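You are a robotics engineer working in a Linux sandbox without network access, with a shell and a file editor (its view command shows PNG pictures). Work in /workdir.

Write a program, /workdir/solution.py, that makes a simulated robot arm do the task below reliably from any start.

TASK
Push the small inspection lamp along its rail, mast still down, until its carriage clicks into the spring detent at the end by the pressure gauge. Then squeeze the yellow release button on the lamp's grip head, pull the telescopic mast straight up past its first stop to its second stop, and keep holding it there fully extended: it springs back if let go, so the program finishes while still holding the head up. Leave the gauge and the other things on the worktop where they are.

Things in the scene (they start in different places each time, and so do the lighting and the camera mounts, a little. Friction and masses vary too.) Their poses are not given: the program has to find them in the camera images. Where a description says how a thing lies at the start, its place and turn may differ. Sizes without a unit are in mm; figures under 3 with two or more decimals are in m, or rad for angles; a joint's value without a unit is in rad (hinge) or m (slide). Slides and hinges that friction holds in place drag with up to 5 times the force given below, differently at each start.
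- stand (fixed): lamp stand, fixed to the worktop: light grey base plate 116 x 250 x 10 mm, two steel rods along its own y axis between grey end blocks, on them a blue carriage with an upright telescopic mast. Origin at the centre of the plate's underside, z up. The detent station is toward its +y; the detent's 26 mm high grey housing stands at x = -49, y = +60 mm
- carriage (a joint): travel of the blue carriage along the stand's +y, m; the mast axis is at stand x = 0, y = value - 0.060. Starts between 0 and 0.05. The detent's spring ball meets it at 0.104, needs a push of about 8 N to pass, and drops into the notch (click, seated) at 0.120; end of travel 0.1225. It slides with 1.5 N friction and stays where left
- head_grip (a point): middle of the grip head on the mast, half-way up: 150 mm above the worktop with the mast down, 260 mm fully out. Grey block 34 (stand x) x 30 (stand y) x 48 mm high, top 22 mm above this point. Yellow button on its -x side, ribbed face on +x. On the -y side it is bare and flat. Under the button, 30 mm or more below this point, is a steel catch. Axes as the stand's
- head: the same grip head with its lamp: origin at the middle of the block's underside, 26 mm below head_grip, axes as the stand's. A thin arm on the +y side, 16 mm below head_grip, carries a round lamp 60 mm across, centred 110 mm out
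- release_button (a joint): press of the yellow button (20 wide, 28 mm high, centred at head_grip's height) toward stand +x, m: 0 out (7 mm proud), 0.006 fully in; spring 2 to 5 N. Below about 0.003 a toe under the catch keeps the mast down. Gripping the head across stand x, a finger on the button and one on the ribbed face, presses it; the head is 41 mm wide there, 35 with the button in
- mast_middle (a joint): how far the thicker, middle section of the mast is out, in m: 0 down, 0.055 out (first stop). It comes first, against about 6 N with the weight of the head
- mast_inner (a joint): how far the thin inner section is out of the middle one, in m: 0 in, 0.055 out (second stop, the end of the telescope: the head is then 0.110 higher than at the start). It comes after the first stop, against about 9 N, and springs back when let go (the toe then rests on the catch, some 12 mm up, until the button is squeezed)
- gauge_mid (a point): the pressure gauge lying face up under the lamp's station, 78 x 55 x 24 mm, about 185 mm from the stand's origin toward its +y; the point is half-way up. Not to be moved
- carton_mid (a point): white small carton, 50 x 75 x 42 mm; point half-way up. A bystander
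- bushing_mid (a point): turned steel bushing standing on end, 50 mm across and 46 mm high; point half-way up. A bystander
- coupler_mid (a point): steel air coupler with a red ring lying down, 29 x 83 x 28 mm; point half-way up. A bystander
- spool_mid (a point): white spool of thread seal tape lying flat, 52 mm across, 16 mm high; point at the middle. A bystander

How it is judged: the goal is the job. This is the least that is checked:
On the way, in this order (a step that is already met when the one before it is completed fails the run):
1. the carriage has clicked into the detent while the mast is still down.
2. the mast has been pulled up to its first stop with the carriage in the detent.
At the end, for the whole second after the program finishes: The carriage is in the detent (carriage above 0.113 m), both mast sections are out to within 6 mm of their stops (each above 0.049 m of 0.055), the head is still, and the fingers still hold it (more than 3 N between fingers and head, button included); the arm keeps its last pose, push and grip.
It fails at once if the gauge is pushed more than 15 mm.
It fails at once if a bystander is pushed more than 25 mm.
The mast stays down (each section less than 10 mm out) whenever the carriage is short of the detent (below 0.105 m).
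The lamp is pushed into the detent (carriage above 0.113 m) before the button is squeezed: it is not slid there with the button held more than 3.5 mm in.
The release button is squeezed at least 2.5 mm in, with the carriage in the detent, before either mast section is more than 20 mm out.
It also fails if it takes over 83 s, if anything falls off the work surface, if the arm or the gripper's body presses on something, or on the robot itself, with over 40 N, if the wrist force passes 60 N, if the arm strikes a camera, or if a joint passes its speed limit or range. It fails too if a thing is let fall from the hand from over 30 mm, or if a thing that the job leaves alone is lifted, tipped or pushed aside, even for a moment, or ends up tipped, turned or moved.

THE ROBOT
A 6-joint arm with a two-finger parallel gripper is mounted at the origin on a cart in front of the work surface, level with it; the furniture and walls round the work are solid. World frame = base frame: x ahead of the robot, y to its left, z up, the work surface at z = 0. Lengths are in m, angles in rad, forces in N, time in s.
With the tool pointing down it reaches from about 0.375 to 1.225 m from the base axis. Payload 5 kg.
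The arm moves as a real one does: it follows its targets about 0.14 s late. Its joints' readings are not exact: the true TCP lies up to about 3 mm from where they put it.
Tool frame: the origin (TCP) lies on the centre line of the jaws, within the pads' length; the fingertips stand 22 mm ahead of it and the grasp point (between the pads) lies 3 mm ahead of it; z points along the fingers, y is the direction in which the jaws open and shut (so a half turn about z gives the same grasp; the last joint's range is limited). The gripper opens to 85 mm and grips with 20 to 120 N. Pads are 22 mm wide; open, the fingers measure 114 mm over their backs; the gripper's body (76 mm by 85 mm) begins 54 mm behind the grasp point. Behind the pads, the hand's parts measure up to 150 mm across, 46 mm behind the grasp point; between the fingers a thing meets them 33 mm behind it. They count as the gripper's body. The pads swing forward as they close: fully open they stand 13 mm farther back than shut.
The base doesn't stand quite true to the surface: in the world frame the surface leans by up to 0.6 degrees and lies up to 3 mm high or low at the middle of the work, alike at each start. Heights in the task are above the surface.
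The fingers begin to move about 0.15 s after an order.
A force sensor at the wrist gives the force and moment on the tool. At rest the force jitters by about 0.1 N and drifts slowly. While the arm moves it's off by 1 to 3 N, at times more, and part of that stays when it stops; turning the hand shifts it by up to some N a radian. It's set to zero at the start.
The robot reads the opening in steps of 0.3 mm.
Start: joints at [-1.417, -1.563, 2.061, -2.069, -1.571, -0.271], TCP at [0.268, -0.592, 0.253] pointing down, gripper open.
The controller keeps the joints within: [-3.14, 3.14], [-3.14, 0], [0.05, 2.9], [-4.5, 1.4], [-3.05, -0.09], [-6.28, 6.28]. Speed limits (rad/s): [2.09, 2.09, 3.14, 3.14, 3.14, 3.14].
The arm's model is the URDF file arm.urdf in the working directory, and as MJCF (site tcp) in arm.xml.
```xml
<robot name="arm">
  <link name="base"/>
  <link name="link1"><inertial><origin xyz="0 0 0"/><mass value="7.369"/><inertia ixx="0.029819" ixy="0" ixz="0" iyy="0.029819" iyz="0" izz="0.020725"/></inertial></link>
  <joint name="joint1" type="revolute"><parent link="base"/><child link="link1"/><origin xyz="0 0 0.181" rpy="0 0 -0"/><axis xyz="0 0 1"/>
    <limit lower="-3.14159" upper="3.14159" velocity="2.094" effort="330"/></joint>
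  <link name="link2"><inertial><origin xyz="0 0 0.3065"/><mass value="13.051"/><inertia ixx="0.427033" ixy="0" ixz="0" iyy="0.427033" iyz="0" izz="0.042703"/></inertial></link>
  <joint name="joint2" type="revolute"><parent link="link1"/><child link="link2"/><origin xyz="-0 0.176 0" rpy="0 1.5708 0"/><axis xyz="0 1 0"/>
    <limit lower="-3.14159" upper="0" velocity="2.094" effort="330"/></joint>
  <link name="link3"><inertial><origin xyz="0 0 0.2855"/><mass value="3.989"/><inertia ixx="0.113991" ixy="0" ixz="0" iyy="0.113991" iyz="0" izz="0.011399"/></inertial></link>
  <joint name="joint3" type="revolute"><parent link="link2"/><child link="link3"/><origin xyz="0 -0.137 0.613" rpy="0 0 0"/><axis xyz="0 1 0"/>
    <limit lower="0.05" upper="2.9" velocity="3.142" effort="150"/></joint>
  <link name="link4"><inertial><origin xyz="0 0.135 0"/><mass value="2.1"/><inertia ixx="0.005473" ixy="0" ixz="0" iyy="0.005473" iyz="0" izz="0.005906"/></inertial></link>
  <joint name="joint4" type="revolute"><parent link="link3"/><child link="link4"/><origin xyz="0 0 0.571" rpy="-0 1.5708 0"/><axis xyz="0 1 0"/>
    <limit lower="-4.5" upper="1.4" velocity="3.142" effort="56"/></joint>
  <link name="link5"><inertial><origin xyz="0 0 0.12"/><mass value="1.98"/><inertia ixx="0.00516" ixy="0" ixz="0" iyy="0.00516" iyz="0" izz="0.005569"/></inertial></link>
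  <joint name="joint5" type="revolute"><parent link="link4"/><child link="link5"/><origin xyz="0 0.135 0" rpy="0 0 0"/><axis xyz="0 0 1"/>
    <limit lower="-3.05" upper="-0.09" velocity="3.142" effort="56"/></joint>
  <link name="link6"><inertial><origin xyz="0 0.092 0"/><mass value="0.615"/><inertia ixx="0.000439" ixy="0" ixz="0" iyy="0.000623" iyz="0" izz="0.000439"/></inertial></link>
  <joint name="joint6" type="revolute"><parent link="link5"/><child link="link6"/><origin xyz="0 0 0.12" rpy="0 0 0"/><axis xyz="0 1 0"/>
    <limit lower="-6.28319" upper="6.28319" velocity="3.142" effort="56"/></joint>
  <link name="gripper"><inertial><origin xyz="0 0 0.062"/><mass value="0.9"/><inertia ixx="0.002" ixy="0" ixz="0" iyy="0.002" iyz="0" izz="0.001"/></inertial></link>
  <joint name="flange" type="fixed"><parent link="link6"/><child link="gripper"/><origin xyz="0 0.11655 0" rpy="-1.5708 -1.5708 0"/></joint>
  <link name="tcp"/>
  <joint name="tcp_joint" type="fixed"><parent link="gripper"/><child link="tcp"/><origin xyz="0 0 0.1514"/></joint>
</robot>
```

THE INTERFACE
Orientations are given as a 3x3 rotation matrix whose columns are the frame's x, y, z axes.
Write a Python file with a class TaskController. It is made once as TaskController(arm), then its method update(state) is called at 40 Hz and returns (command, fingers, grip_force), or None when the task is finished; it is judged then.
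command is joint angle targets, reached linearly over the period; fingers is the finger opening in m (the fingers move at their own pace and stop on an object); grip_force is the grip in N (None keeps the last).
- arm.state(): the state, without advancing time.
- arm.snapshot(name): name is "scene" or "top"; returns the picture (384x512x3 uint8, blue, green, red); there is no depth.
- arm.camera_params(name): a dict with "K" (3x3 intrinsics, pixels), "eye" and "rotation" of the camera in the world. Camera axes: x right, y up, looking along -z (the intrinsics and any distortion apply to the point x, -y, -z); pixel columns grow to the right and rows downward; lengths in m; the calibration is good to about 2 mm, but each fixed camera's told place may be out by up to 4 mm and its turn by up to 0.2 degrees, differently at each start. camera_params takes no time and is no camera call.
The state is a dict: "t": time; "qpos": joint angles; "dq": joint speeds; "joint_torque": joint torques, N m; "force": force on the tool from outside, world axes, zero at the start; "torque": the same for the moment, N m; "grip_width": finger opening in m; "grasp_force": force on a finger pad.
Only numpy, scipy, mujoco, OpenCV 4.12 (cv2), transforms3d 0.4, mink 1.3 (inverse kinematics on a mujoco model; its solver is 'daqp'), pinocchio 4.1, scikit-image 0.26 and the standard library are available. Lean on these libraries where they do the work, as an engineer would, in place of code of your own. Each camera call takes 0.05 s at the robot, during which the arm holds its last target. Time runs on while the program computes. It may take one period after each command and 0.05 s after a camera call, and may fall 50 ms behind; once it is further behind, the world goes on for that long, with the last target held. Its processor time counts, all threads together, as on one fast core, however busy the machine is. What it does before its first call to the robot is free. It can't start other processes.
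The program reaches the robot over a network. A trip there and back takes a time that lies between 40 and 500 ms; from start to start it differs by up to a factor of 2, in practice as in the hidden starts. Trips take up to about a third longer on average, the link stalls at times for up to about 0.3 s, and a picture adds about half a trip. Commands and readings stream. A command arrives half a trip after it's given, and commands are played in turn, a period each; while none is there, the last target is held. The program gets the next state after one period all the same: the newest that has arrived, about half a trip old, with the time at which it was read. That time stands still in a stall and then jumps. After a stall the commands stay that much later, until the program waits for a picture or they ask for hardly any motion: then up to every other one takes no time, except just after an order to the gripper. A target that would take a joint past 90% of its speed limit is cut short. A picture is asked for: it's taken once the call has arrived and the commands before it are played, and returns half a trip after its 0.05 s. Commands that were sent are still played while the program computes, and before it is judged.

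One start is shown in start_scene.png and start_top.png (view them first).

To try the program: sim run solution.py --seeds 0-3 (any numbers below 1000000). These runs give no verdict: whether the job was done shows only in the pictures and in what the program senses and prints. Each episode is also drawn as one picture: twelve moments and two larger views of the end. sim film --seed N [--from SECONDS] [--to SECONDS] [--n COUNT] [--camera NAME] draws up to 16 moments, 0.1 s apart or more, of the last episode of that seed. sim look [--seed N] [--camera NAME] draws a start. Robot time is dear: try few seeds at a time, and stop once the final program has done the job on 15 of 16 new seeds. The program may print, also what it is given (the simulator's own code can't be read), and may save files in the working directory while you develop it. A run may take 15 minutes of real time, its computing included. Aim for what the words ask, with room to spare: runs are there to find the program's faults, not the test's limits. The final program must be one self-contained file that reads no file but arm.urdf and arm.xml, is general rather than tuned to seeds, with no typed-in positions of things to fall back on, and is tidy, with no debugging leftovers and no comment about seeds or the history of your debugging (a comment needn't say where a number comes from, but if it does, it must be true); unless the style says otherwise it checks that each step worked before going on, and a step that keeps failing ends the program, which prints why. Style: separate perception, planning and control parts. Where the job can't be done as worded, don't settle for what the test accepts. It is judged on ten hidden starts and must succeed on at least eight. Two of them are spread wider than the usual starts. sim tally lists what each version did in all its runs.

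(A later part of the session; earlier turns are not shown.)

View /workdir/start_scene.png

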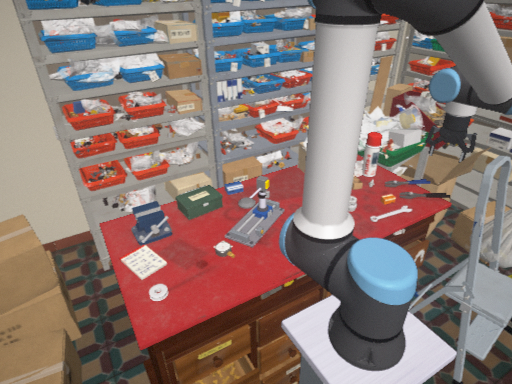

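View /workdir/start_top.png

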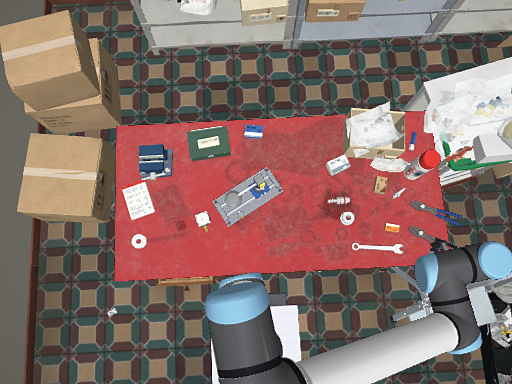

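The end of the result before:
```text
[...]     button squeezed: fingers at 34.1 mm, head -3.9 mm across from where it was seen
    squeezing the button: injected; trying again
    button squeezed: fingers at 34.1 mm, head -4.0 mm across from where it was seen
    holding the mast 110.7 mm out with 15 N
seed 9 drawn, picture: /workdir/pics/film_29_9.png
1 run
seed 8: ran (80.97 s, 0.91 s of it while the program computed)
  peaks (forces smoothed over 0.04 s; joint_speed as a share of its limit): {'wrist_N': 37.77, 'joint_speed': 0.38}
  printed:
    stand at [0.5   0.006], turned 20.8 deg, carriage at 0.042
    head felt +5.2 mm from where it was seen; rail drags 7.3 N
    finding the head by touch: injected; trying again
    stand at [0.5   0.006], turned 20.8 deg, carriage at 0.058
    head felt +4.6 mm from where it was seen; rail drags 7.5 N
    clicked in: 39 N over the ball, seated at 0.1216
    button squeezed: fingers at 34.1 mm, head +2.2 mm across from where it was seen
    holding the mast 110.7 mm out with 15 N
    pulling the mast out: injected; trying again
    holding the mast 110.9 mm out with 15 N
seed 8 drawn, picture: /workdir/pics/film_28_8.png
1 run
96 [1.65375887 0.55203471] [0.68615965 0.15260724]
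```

```bash
cd /workdir; sim run solution.py --seeds 1000-1007 | grep -v drawn; sim run solution.py --seeds 1008-1015 | grep -v drawn; ls pics | grep _10
```

```bash
cd /workdir; sed -n '/- control/,$p' solution.py | sed -n '105,290p'; wc -l solution.py
```

```text
seed 1000: ran (50.47 s, 0.47 s of it while the program computed)
  peaks (forces smoothed over 0.04 s; joint_speed as a share of its limit): {'wrist_N': 25.4, 'joint_speed': 0.33}
  printed:
    stand at [ 0.508 -0.053], turned -0.1 deg, carriage at 0.025
    head felt +2.2 mm from where it was seen; rail drags 4.1 N
    clicked in: 29 N over the ball, seated at 0.1207
    button squeezed: fingers at 34.1 mm, head -2.3 mm across from where it was seen
    holding the mast 110.7 mm out with 15 N
seed 1001: ran (50.48 s, 0.48 s of it while the program computed)
  peaks (forces smoothed over 0.04 s; joint_speed as a share of its limit): {'wrist_N': 26.28, 'joint_speed': 0.37}
  printed:
    stand at [ 0.502 -0.149], turned -9.9 deg, carriage at 0.003
    head felt +8.8 mm from where it was seen; rail drags 5.7 N
    clicked in: 29 N over the ball, seated at 0.1215
    button squeezed: fingers at 34.1 mm, head +1.1 mm across from where it was seen
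    holding the mast 110.7 mm out with 14 N
seed 1002: ran (52.04 s, 0.49 s of it while the program computed)
  peaks (forces smoothed over 0.04 s; joint_speed as a share of its limit): {'wrist_N': 25.53, 'joint_speed': 0.44}
  printed:
    stand at [ 0.543 -0.161], turned -22.4 deg, carriage at 0.016
    head felt +7.0 mm from where it was seen; rail drags 4.3 N
    clicked in: 28 N over the ball, seated at 0.1215
    button squeezed: fingers at 34.1 mm, head -1.7 mm across from where it was seen
    holding the mast 110.7 mm out with 15 N
seed 1003: ran (51.33 s, 0.49 s of it while the program computed)
  peaks (forces smoothed over 0.04 s; joint_speed as a share of its limit): {'wrist_N': 26.53, 'joint_speed': 0.34}
  printed:
    stand at [ 0.502 -0.061], turned 27.7 deg, carriage at 0.036
    head felt -1.2 mm from where it was seen; rail drags 5.8 N
    clicked in: 28 N over the ball, seated at 0.1211
    button squeezed: fingers at 34.1 mm, head -0.9 mm across from where it was seen
    holding the mast 110.8 mm out with 15 N
seed 1004: ran (49.53 s, 0.44 s of it while the program computed)
  peaks (forces smoothed over 0.04 s; joint_speed as a share of its limit): {'wrist_N': 24.7, 'joint_speed': 0.35}
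  printed:
    stand at [ 0.613 -0.033], turned 8.0 deg, carriage at 0.030
    head felt +7.2 mm from where it was seen; rail drags 4.2 N
    clicked in: 25 N over the ball, seated at 0.1216
    button squeezed: fingers at 34.1 mm, head +2.7 mm across from where it was seen
    holding the mast 110.7 mm out with 15 N
seed 1005: ran (50.38 s, 0.47 s of it while the program computed)
  peaks (forces smoothed over 0.04 s; joint_speed as a share of its limit): {'wrist_N': 26.42, 'joint_speed': 0.36}
  printed:
    stand at [ 0.611 -0.   ], turned 6.9 deg, carriage at 0.041
    head felt +6.8 mm from where it was seen; rail drags 5.3 N
    clicked in: 28 N over the ball, seated at 0.1218
    button squeezed: fingers at 34.1 mm, head +3.5 mm across from where it was seen
    holding the mast 110.7 mm out with 15 N
seed 1006: ran (52.25 s, 0.45 s of it while the program computed)
  peaks (forces smoothed over 0.04 s; joint_speed as a share of its limit): {'wrist_N': 27.62, 'joint_speed': 0.36}
  printed:
    stand at [0.592 0.001], turned -7.0 deg, carriage at 0.040
    head felt -1.0 mm from where it was seen; rail drags 5.6 N
    clicked in: 28 N over the ball, seated at 0.1222
    button squeezed: fingers at 34.1 mm, head -1.9 mm across from where it was seen
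    holding the mast 110.7 mm out with 15 N
seed 1007: ran (49.88 s, 0.47 s of it while the program computed)
  peaks (forces smoothed over 0.04 s; joint_speed as a share of its limit): {'wrist_N': 23.82, 'joint_speed': 0.39}
  printed:
    stand at [0.451 0.096], turned 14.2 deg, carriage at 0.028
    head felt +2.0 mm from where it was seen; rail drags 3.0 N
    clicked in: 23 N over the ball, seated at 0.1210
    button squeezed: fingers at 34.1 mm, head +2.3 mm across from where it was seen
    holding the mast 110.6 mm out with 14 N
8 run
seed 1008: ran (51.1 s, 0.43 s of it while the program computed)
  peaks (forces smoothed over 0.04 s; joint_speed as a share of its limit): {'wrist_N': 34.93, 'joint_speed': 0.35}
  printed:
    stand at [ 0.435 -0.025], turned 34.8 deg, carriage at 0.049
    head felt +5.0 mm from where it was seen; rail drags 4.3 N
    clicked in: 37 N over the ball, seated at 0.1220
    button squeezed: fingers at 34.1 mm, head -1.5 mm across from where it was seen
    holding the mast 110.8 mm out with 15 N
seed 1009: ran (49.88 s, 0.46 s of it while the program computed)
  peaks (forces smoothed over 0.04 s; joint_speed as a share of its limit): {'wrist_N': 24.1, 'joint_speed': 0.48}
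  printed:
    stand at [ 0.421 -0.188], turned -32.4 deg, carriage at 0.040
    head felt +5.2 mm from where it was seen; rail drags 3.2 N
    clicked in: 28 N over the ball, seated at 0.1206
    button squeezed: fingers at 34.1 mm, head -2.8 mm across from where it was seen
    holding the mast 110.7 mm out with 15 N
seed 1010: ran (50.12 s, 0.47 s of it while the program computed)
  peaks (forces smoothed over 0.04 s; joint_speed as a share of its limit): {'wrist_N': 36.63, 'joint_speed': 0.34}
  printed:
    stand at [ 0.555 -0.069], turned 13.9 deg, carriage at 0.041
    head felt +1.8 mm from where it was seen; rail drags 6.2 N
    clicked in: 41 N over the ball, seated at 0.1212
    button squeezed: fingers at 34.1 mm, head +1.7 mm across from where it was seen
    holding the mast 110.7 mm out with 15 N
seed 1011: ran (52.06 s, 0.46 s of it while the program computed)
  peaks (forces smoothed over 0.04 s; joint_speed as a share of its limit): {'wrist_N': 27.69, 'joint_speed': 0.44}
  printed:
    stand at [ 0.485 -0.097], turned -26.3 deg, carriage at 0.004
    head felt -2.6 mm from where it was seen; rail drags 5.7 N
    clicked in: 28 N over the ball, seated at 0.1213
    button squeezed: fingers at 34.1 mm, head -5.2 mm across from where it was seen
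    holding the mast 110.7 mm out with 15 N
seed 1012: ran (52.03 s, 0.47 s of it while the program computed)
  peaks (forces smoothed over 0.04 s; joint_speed as a share of its limit): {'wrist_N': 27.87, 'joint_speed': 0.34}
  printed:
    stand at [ 0.621 -0.035], turned 11.5 deg, carriage at 0.024
    head felt +3.6 mm from where it was seen; rail drags 6.7 N
    clicked in: 31 N over the ball, seated at 0.1218
    button squeezed: fingers at 34.1 mm, head -4.8 mm across from where it was seen
    holding the mast 110.7 mm out with 15 N
seed 1013: ran (48.36 s, 0.47 s of it while the program computed)
  peaks (forces smoothed over 0.04 s; joint_speed as a share of its limit): {'wrist_N': 23.93, 'joint_speed': 0.48}
  printed:
    stand at [ 0.457 -0.216], turned -28.8 deg, carriage at 0.035
    head felt +3.2 mm from where it was seen; rail drags 2.7 N
    clicked in: 28 N over the ball, seated at 0.1213
    button squeezed: fingers at 34.1 mm, head -0.3 mm across from where it was seen
    holding the mast 110.7 mm out with 15 N
seed 1014: ran (50.53 s, 0.46 s of it while the program computed)
  peaks (forces smoothed over 0.04 s; joint_speed as a share of its limit): {'wrist_N': 28.17, 'joint_speed': 0.32}
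  printed:
    stand at [ 0.524 -0.129], turned 19.3 deg, carriage at 0.024
    head felt +0.8 mm from where it was seen; rail drags 7.6 N
    clicked in: 29 N over the ball, seated at 0.1215
    button squeezed: fingers at 34.1 mm, head -1.3 mm across from where it was seen
    holding the mast 110.7 mm out with 15 N
seed 1015: ran (48.91 s, 0.46 s of it while the program computed)
  peaks (forces smoothed over 0.04 s; joint_speed as a share of its limit): {'wrist_N': 24.61, 'joint_speed': 0.36}
  printed:
    stand at [0.606 0.045], turned 2.5 deg, carriage at 0.000
    head felt -2.8 mm from where it was seen; rail drags 3.6 N
    clicked in: 26 N over the ball, seated at 0.1207
    button squeezed: fingers at 34.1 mm, head +4.9 mm across from where it was seen
    holding the mast 110.7 mm out with 14 N
8 run
film_37_1000.png
film_37_1001.png
film_37_1002.png
film_37_1003.png
film_37_1004.png
film_37_1005.png
film_37_1006.png
film_37_1007.png
film_45_1008.png
film_45_1009.png
film_45_1010.png
film_45_1011.png
film_45_1012.png
film_45_1013.png
film_45_1014.png
film_45_1015.png
```

```text
                return
            yield


class LampJob:
    """The steps of the job, each checked before the next."""

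    SIGHT_ERROR = 0.015     # m, the most that camera and joint errors shift the stand by
    CLEAR_HEIGHT = 0.220    # m, TCP height at which the fingers pass over the head
    TRAVEL_HEIGHT = 0.330   # m, TCP height on the way between the start and the stand
    STROKE_SPEED = 0.030    # m/s; at a creep the carriage tends to stick on the ball
    FEELING_WIDTH = 0.070   # m, finger opening while feeling for the ribbed face
    FINGER_FLEX = 0.0007    # m, how far the hand has given by the time a touch is felt
    HOLD_MARGIN = 6.0       # N, pull against the second stop beyond the mast's spring

    def __init__(self, arm, hand):
        self.arm, self.hand = arm, hand
        self.lookout = at_height(hand.target, self.TRAVEL_HEIGHT), hand.rotation
        self.touch_offset = np.zeros(3)     # felt place of the head less its seen place
        self.rail_drag = 0.0                # N, to slide the carriage
        self.ball_peak = 0.0                # N, the most it took to pass the ball
        self.head = None                    # head_grip with the carriage seated, stand frame
        self.bottom = None                  # TCP height at which the mast was gripped

    def run(self):
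        yield from self.attempt("finding the stand", self.look, tries=3)
        yield from self.attempt("finding the head by touch", self.meet_head, self.look_again)
        yield from self.attempt("pushing into the detent", self.seat_carriage, self.take_run_up)
        yield from self.attempt("squeezing the button", self.grip_head, self.let_go)
        yield from self.attempt("pulling the mast out", self.pull_mast, self.grip_harder)

    @staticmethod
    def attempt(name, step, recover=None, tries=2):
        for tries_left in reversed(range(tries)):
            try:
                return (yield from step())
            except StepFailed as failure:
                if not tries_left:
                    raise StepFailed(f"{name} failed {tries} times: {failure}") from None
                print(f"{name}: {failure}; trying again")
            if recover:
                yield from recover()

    def look(self):
        yield
        stand = self.hand.stand = locate_stand(self.arm.snapshot("top"), self.arm.camera_params("top"))
        print(f"stand at {stand.origin[:2].round(3)}, turned {np.degrees(stand.yaw):.1f} deg, "
              f"carriage at {stand.carriage:.3f}")

    def look_again(self):
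        hand = self.hand
        yield from hand.move(hand.aim - 0.01 * Y, 0.03, limit=np.inf)
        yield from hand.move(at_height(hand.aim, self.TRAVEL_HEIGHT), 0.15, limit=np.inf)
        yield from hand.travel(hand.stand.to_local(self.lookout[0]), self.lookout[1])
        yield from hand.settle()
        yield from self.look()

    def meet_head(self):
        """Start the carriage moving with shut fingers; the step in force shows where the head is."""
        hand, carriage = self.hand, self.hand.stand.carriage
        margin = self.SIGHT_ERROR + 0.007
        start = pushing_point(carriage - margin)
        end = pushing_point(min(carriage + margin, CARRIAGE_BALL - self.SIGHT_ERROR))
        hand.fingers = 0.0
        yield from hand.move(at_height(hand.aim, self.TRAVEL_HEIGHT), 0.2)
        yield from hand.travel(at_height(start, self.TRAVEL_HEIGHT), hand_rotation(hand.stand, hand.rotation))
        yield from hand.move(at_height(start, self.CLEAR_HEIGHT), 0.15)
        yield from hand.move(start, 0.05)
        yield from hand.settle()
        hand.zero_force()
        first = len(hand.times)
        yield from hand.follow(steady_path(start, end, 0.012))
        yield from hand.settle()
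        places, forces = hand.record(first)
        seen = pushing_point(carriage)[1]
        felt, rise = find_force_step(places[:, 1], forces[:, 1], seen, self.SIGHT_ERROR)
        if rise < 0.7:
            raise StepFailed("the fingers did not feel the head")
        self.touch_offset = (felt - seen) * Y
        self.rail_drag = max(rise, np.median(forces[places[:, 1] > felt, 1]))
        print(f"head felt {1e3 * (felt - seen):+.1f} mm from where it was seen; rail drags {self.rail_drag:.1f} N")

    def seat_carriage(self):
        """Pass the ball in one steady stroke, then creep on until the notch holds the carriage."""
        hand = self.hand
        first = len(hand.times)
        past_ball = pushing_point(CARRIAGE_SEATED - 0.004) + self.touch_offset
        yield from hand.follow(steady_path(hand.aim, past_ball, self.STROKE_SPEED), limit=50.0)
        yield from hand.settle()
        peak = self.ball_peak = max(self.ball_peak, hand.record(first)[1][:, 1].max())
        if hand.push[1] > max(self.rail_drag + 10.0, 0.8 * peak):
            raise StepFailed(f"the carriage is stuck, at {hand.push[1]:.0f} N")
        if peak < self.rail_drag + 3.0:
            raise StepFailed("the detent's ball was not felt")
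        seat = yield from hand.feel(Y, 0.002, 0.013, self.rail_drag + 6.0)
        travel = (seat - pushing_point(0.0) - self.touch_offset)[1]
        if abs(travel - CARRIAGE_SEATED) > 0.006:
            raise StepFailed(f"the carriage stopped at {travel:.3f}, not in the notch")
        self.head = np.array([0.0, seat[1] + PAD_HALF_WIDTH + HEAD_HALF_Y - self.FINGER_FLEX, GRIP_HEIGHT])
        print(f"clicked in: {peak:.0f} N over the ball, seated at {travel:.4f}")
        yield from hand.move(hand.aim - 0.012 * Y, 0.03, limit=np.inf)

    def take_run_up(self):
        yield from self.hand.move(pushing_point(CARRIAGE_BALL - 0.015) + self.touch_offset, 0.03, limit=np.inf)
        yield from self.hand.settle()

    def grip_head(self):
        """Straddle the head, find its ribbed face by touch, centre on it and squeeze the button in."""
        hand = self.hand
        straddle = self.head + GRASP_AHEAD * Z - BUTTON_PROUD / 2 * X
        yield from hand.move(at_height(hand.aim, self.CLEAR_HEIGHT), 0.1, limit=np.inf)
        yield from hand.set_fingers(OPEN, 0.3)
        yield from hand.move(at_height(straddle, self.CLEAR_HEIGHT), 0.08)
        yield from hand.move(straddle, 0.05)
        yield from hand.set_fingers(self.FEELING_WIDTH, 0.4)
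        yield from hand.settle()
        hand.zero_force()
        touch = yield from hand.feel(-X, 0.003, 2 * self.SIGHT_ERROR + 0.003, 3.0)
        yield from hand.settle()
        ribbed_face = touch[0] + hand.width / 2 + self.FINGER_FLEX
        if -hand.push[0] < 3.5 or abs(ribbed_face - HEAD_HALF_X) > self.SIGHT_ERROR:
            raise StepFailed("the finger did not find the ribbed face")
        yield from hand.move(np.array([ribbed_face - HEAD_SQUEEZED / 2, *straddle[1:]]), 0.03, limit=np.inf)
        yield from hand.settle()
        hand.zero_force()
        self.bottom = hand.place[2]
        hand.grip_force = 45.0
        yield from hand.set_fingers(HEAD_SQUEEZED - 0.012, 0.8)
        self.check_grip()
        print(f"button squeezed: fingers at {1e3 * hand.width:.1f} mm, "
              f"head {1e3 * (ribbed_face - HEAD_HALF_X):+.1f} mm across from where it was seen")

    def check_grip(self):
        if abs(self.hand.width - HEAD_SQUEEZED) > 0.0025:
            raise StepFailed(f"the fingers stand at {1e3 * self.hand.width:.1f} mm, not on the squeezed head")

    def let_go(self):
        yield from self.hand.set_fingers(OPEN, 0.3)

    def grip_harder(self):
        hand = self.hand
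        hand.grip_force = 80.0
        yield from hand.move(at_height(hand.aim, max(self.bottom, hand.place[2] - 0.012)), 0.02, limit=np.inf)
        yield from hand.settle()

    def pull_mast(self):
        """Pull past the first stop to just short of the second, then creep up to it."""
        hand = self.hand
        yield from hand.move(at_height(hand.aim, self.bottom + MAST_STROKE - 0.004), 0.02, limit=40.0, giving=True)
        yield from hand.settle()
        self.check_grip()
        spring = hand.push[2]
        top = yield from hand.feel(Z, 0.0015, 0.012, spring + 4.0, giving=True)
        if top[2] - self.bottom < MAST_STROKE - 0.003:
            raise StepFailed(f"the mast stopped {1e3 * (top[2] - self.bottom):.0f} mm out")
        yield from hand.settle()
        yield from self.hold_mast(spring)

    def hold_mast(self, spring):
        """Ease the pull to a little more than the spring's, so that the mast stays on its stop."""
        hand = self.hand
        wanted = spring + self.HOLD_MARGIN
        for _ in range(int(3.0 / PERIOD)):
            hand.shift(hand.GIVE * PERIOD * (wanted - hand.push[2]) * Z, giving=True)
            yield
        yield from hand.pause(0.8)
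        yield from hand.settle()
        self.check_grip()
        if hand.push[2] < spring + 2.0:
            raise StepFailed("the mast is not resting on its second stop")
        print(f"holding the mast {1e3 * (hand.place[2] - self.bottom):.1f} mm out with {hand.push[2]:.0f} N")


class TaskController:
    def __init__(self, arm):
        self.hand = Hand(arm.state())
        self.steps = LampJob(arm, self.hand).run()

    def update(self, state):
        self.hand.sense(state)
        try:
            next(self.steps)
        except StopIteration:
            return None
        except StepFailed as failure:
            print(f"giving up: {failure}")
544 solution.py
```

```bash
cd /workdir; python - <<'E'
import cv2,glob
T=[cv2.resize(cv2.imread(f)[800:1030,740:1000],None,fx=1.8,fy=1.8,interpolation=cv2.INTER_CUBIC) for f in sorted(glob.glob('pics/film_*_10??.png'))]
cv2.imwrite('s.png',cv2.convertScaleAbs(cv2.vconcat([cv2.hconcat(T[i:i+4]) for i in range(0,16,4)]),alpha=1.5))
E
sim tally; mkdir -p dev; mv p_*.py exp*.py inj_*.py dbg.py plot*.py tp.py ts.py view.py grab.py endv.py z.png t.png data dev/
```

View /workdir/s.png

```text
version 1, grab.py: 12 runs, on seeds 0-11; peak wrist force 0 N, highest fall 0 mm, largest shift of a thing to be left alone 0 mm
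version 2, exp.py: 2 runs, on seeds 0-1; peak wrist force 33 N, highest fall 0 mm, largest shift of a thing to be left alone 0 mm
version 3, exp.py: 3 runs, on seeds 0-2; peak wrist force 45 N, highest fall 0 mm, largest shift of a thing to be left alone 0 mm
version 4, exp10.py: 1 runs, on seeds 1; peak wrist force 40 N, highest fall 0 mm, largest shift of a thing to be left alone 0 mm
version 5, exp30.py: 1 runs, on seeds 1; peak wrist force 28 N, highest fall 0 mm, largest shift of a thing to be left alone 0 mm
version 6, dbg.py: 4 runs, on seeds 0-3; peak wrist force 33 N, highest fall 0 mm, largest shift of a thing to be left alone 0 mm
version 7, dbg.py: 4 runs, on seeds 4-7; peak wrist force 32 N, highest fall 0 mm, largest shift of a thing to be left alone 0 mm
version 8, inj_b.py: 1 runs, on seeds 9; peak wrist force 24 N, highest fall 0 mm, largest shift of a thing to be left alone 0 mm
version 9, inj_a.py: 1 runs, on seeds 8; peak wrist force 38 N, highest fall 0 mm, largest shift of a thing to be left alone 0 mm
version 10, solution.py as it stands: 16 runs, on seeds 1000-1015; peak wrist force 37 N, highest fall 0 mm, largest shift of a thing to be left alone 0 mm
```

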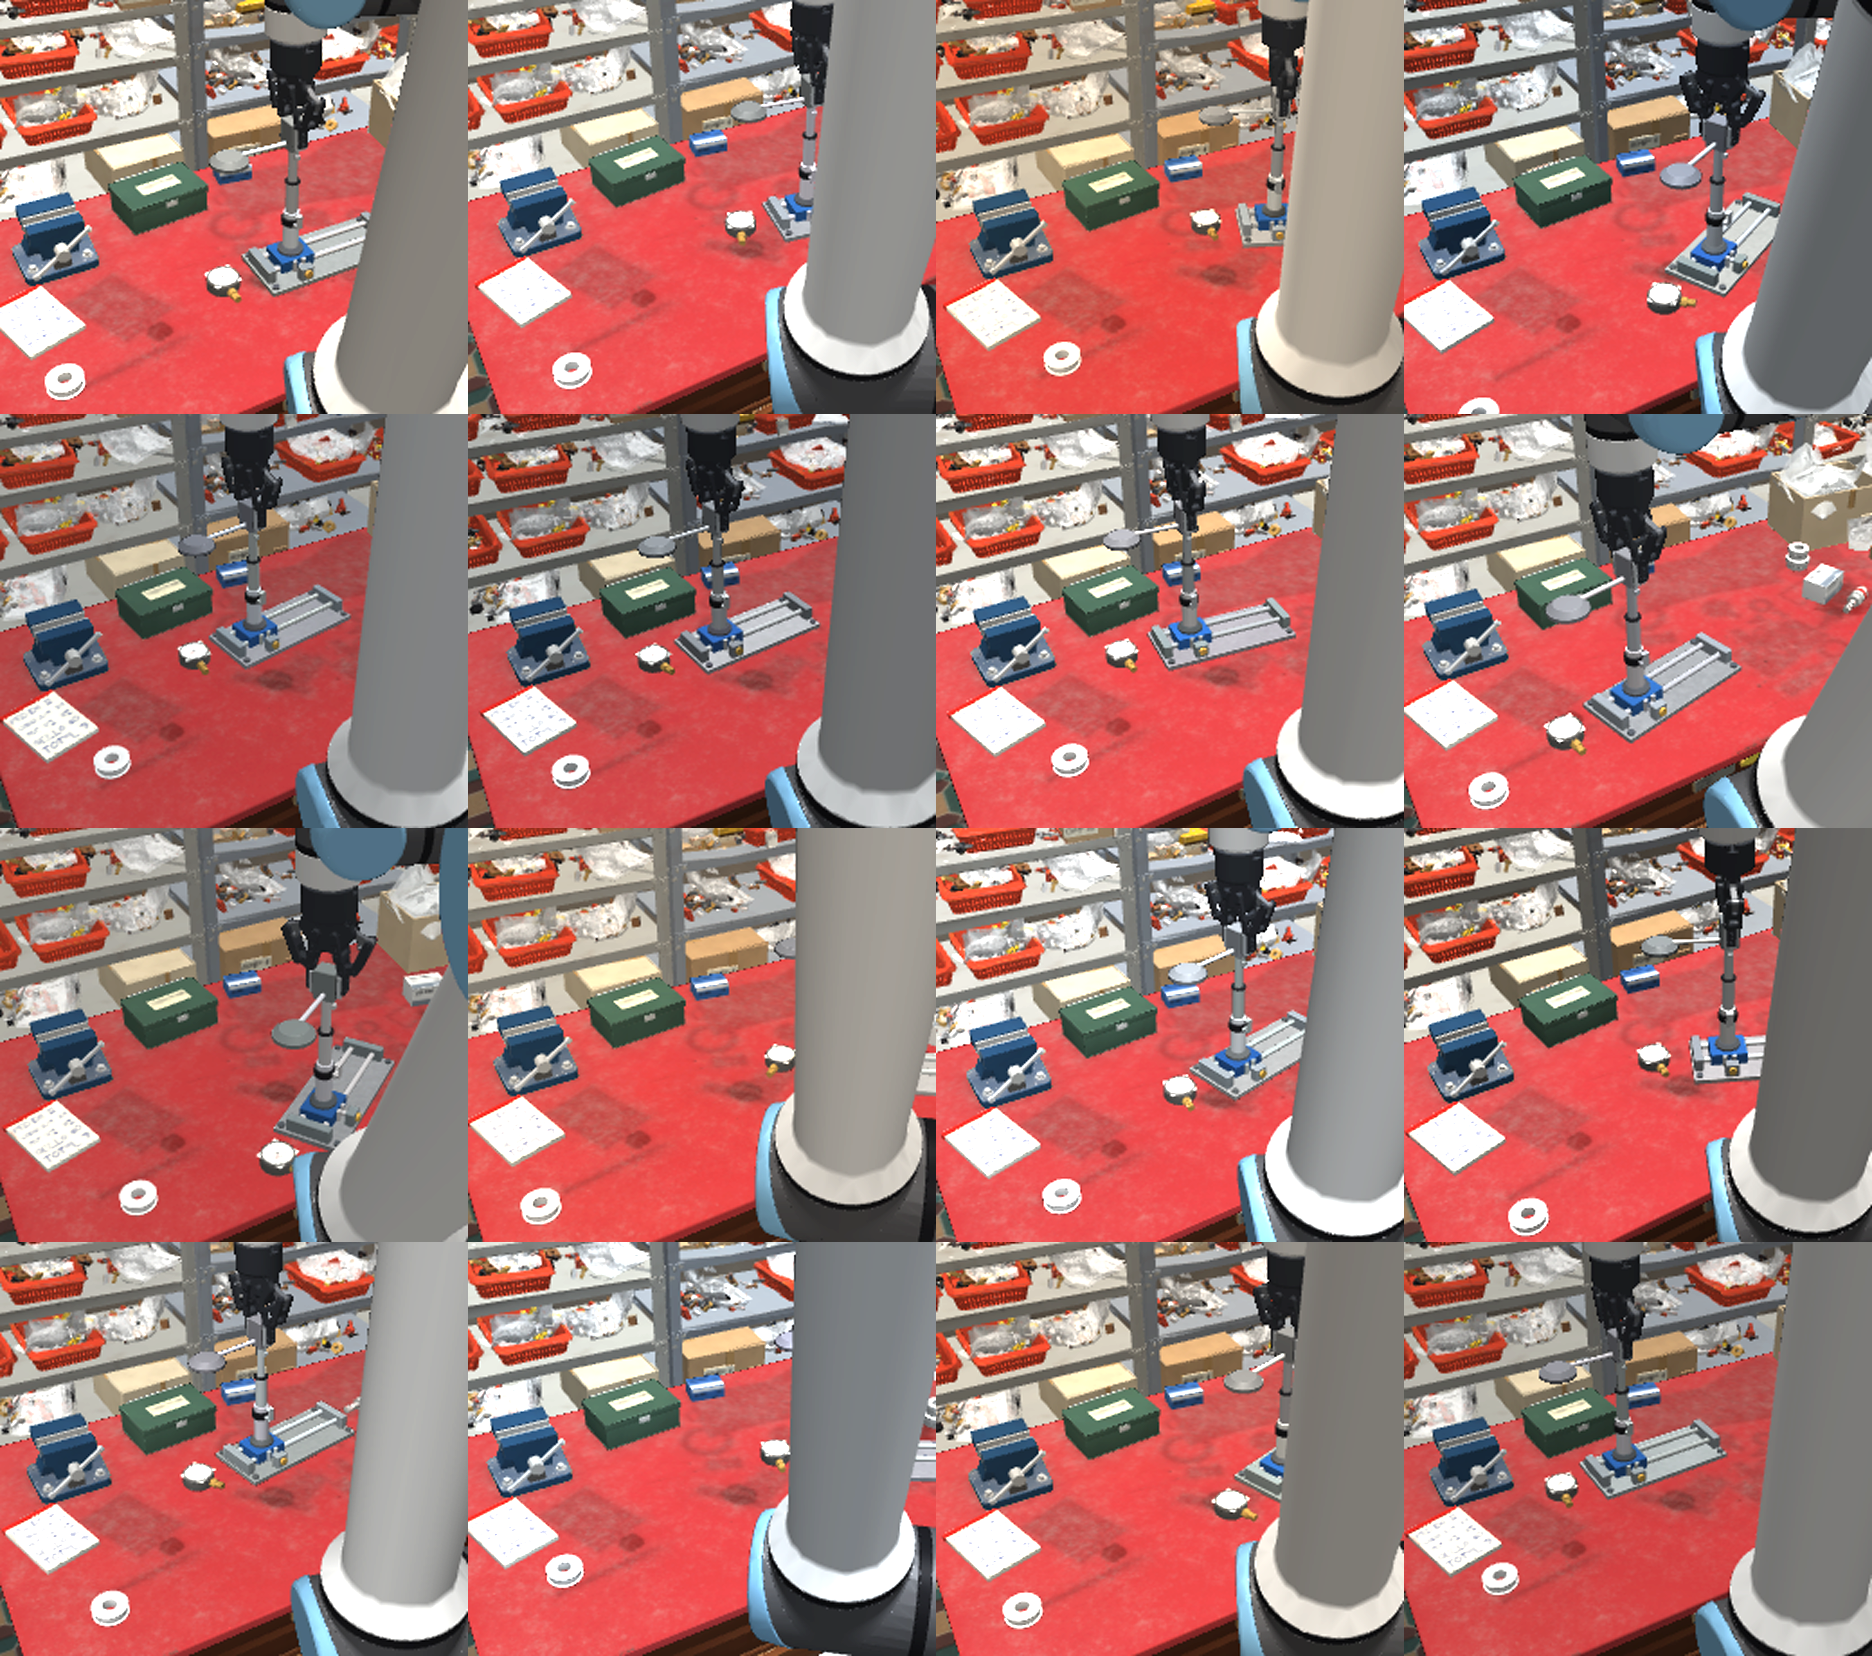

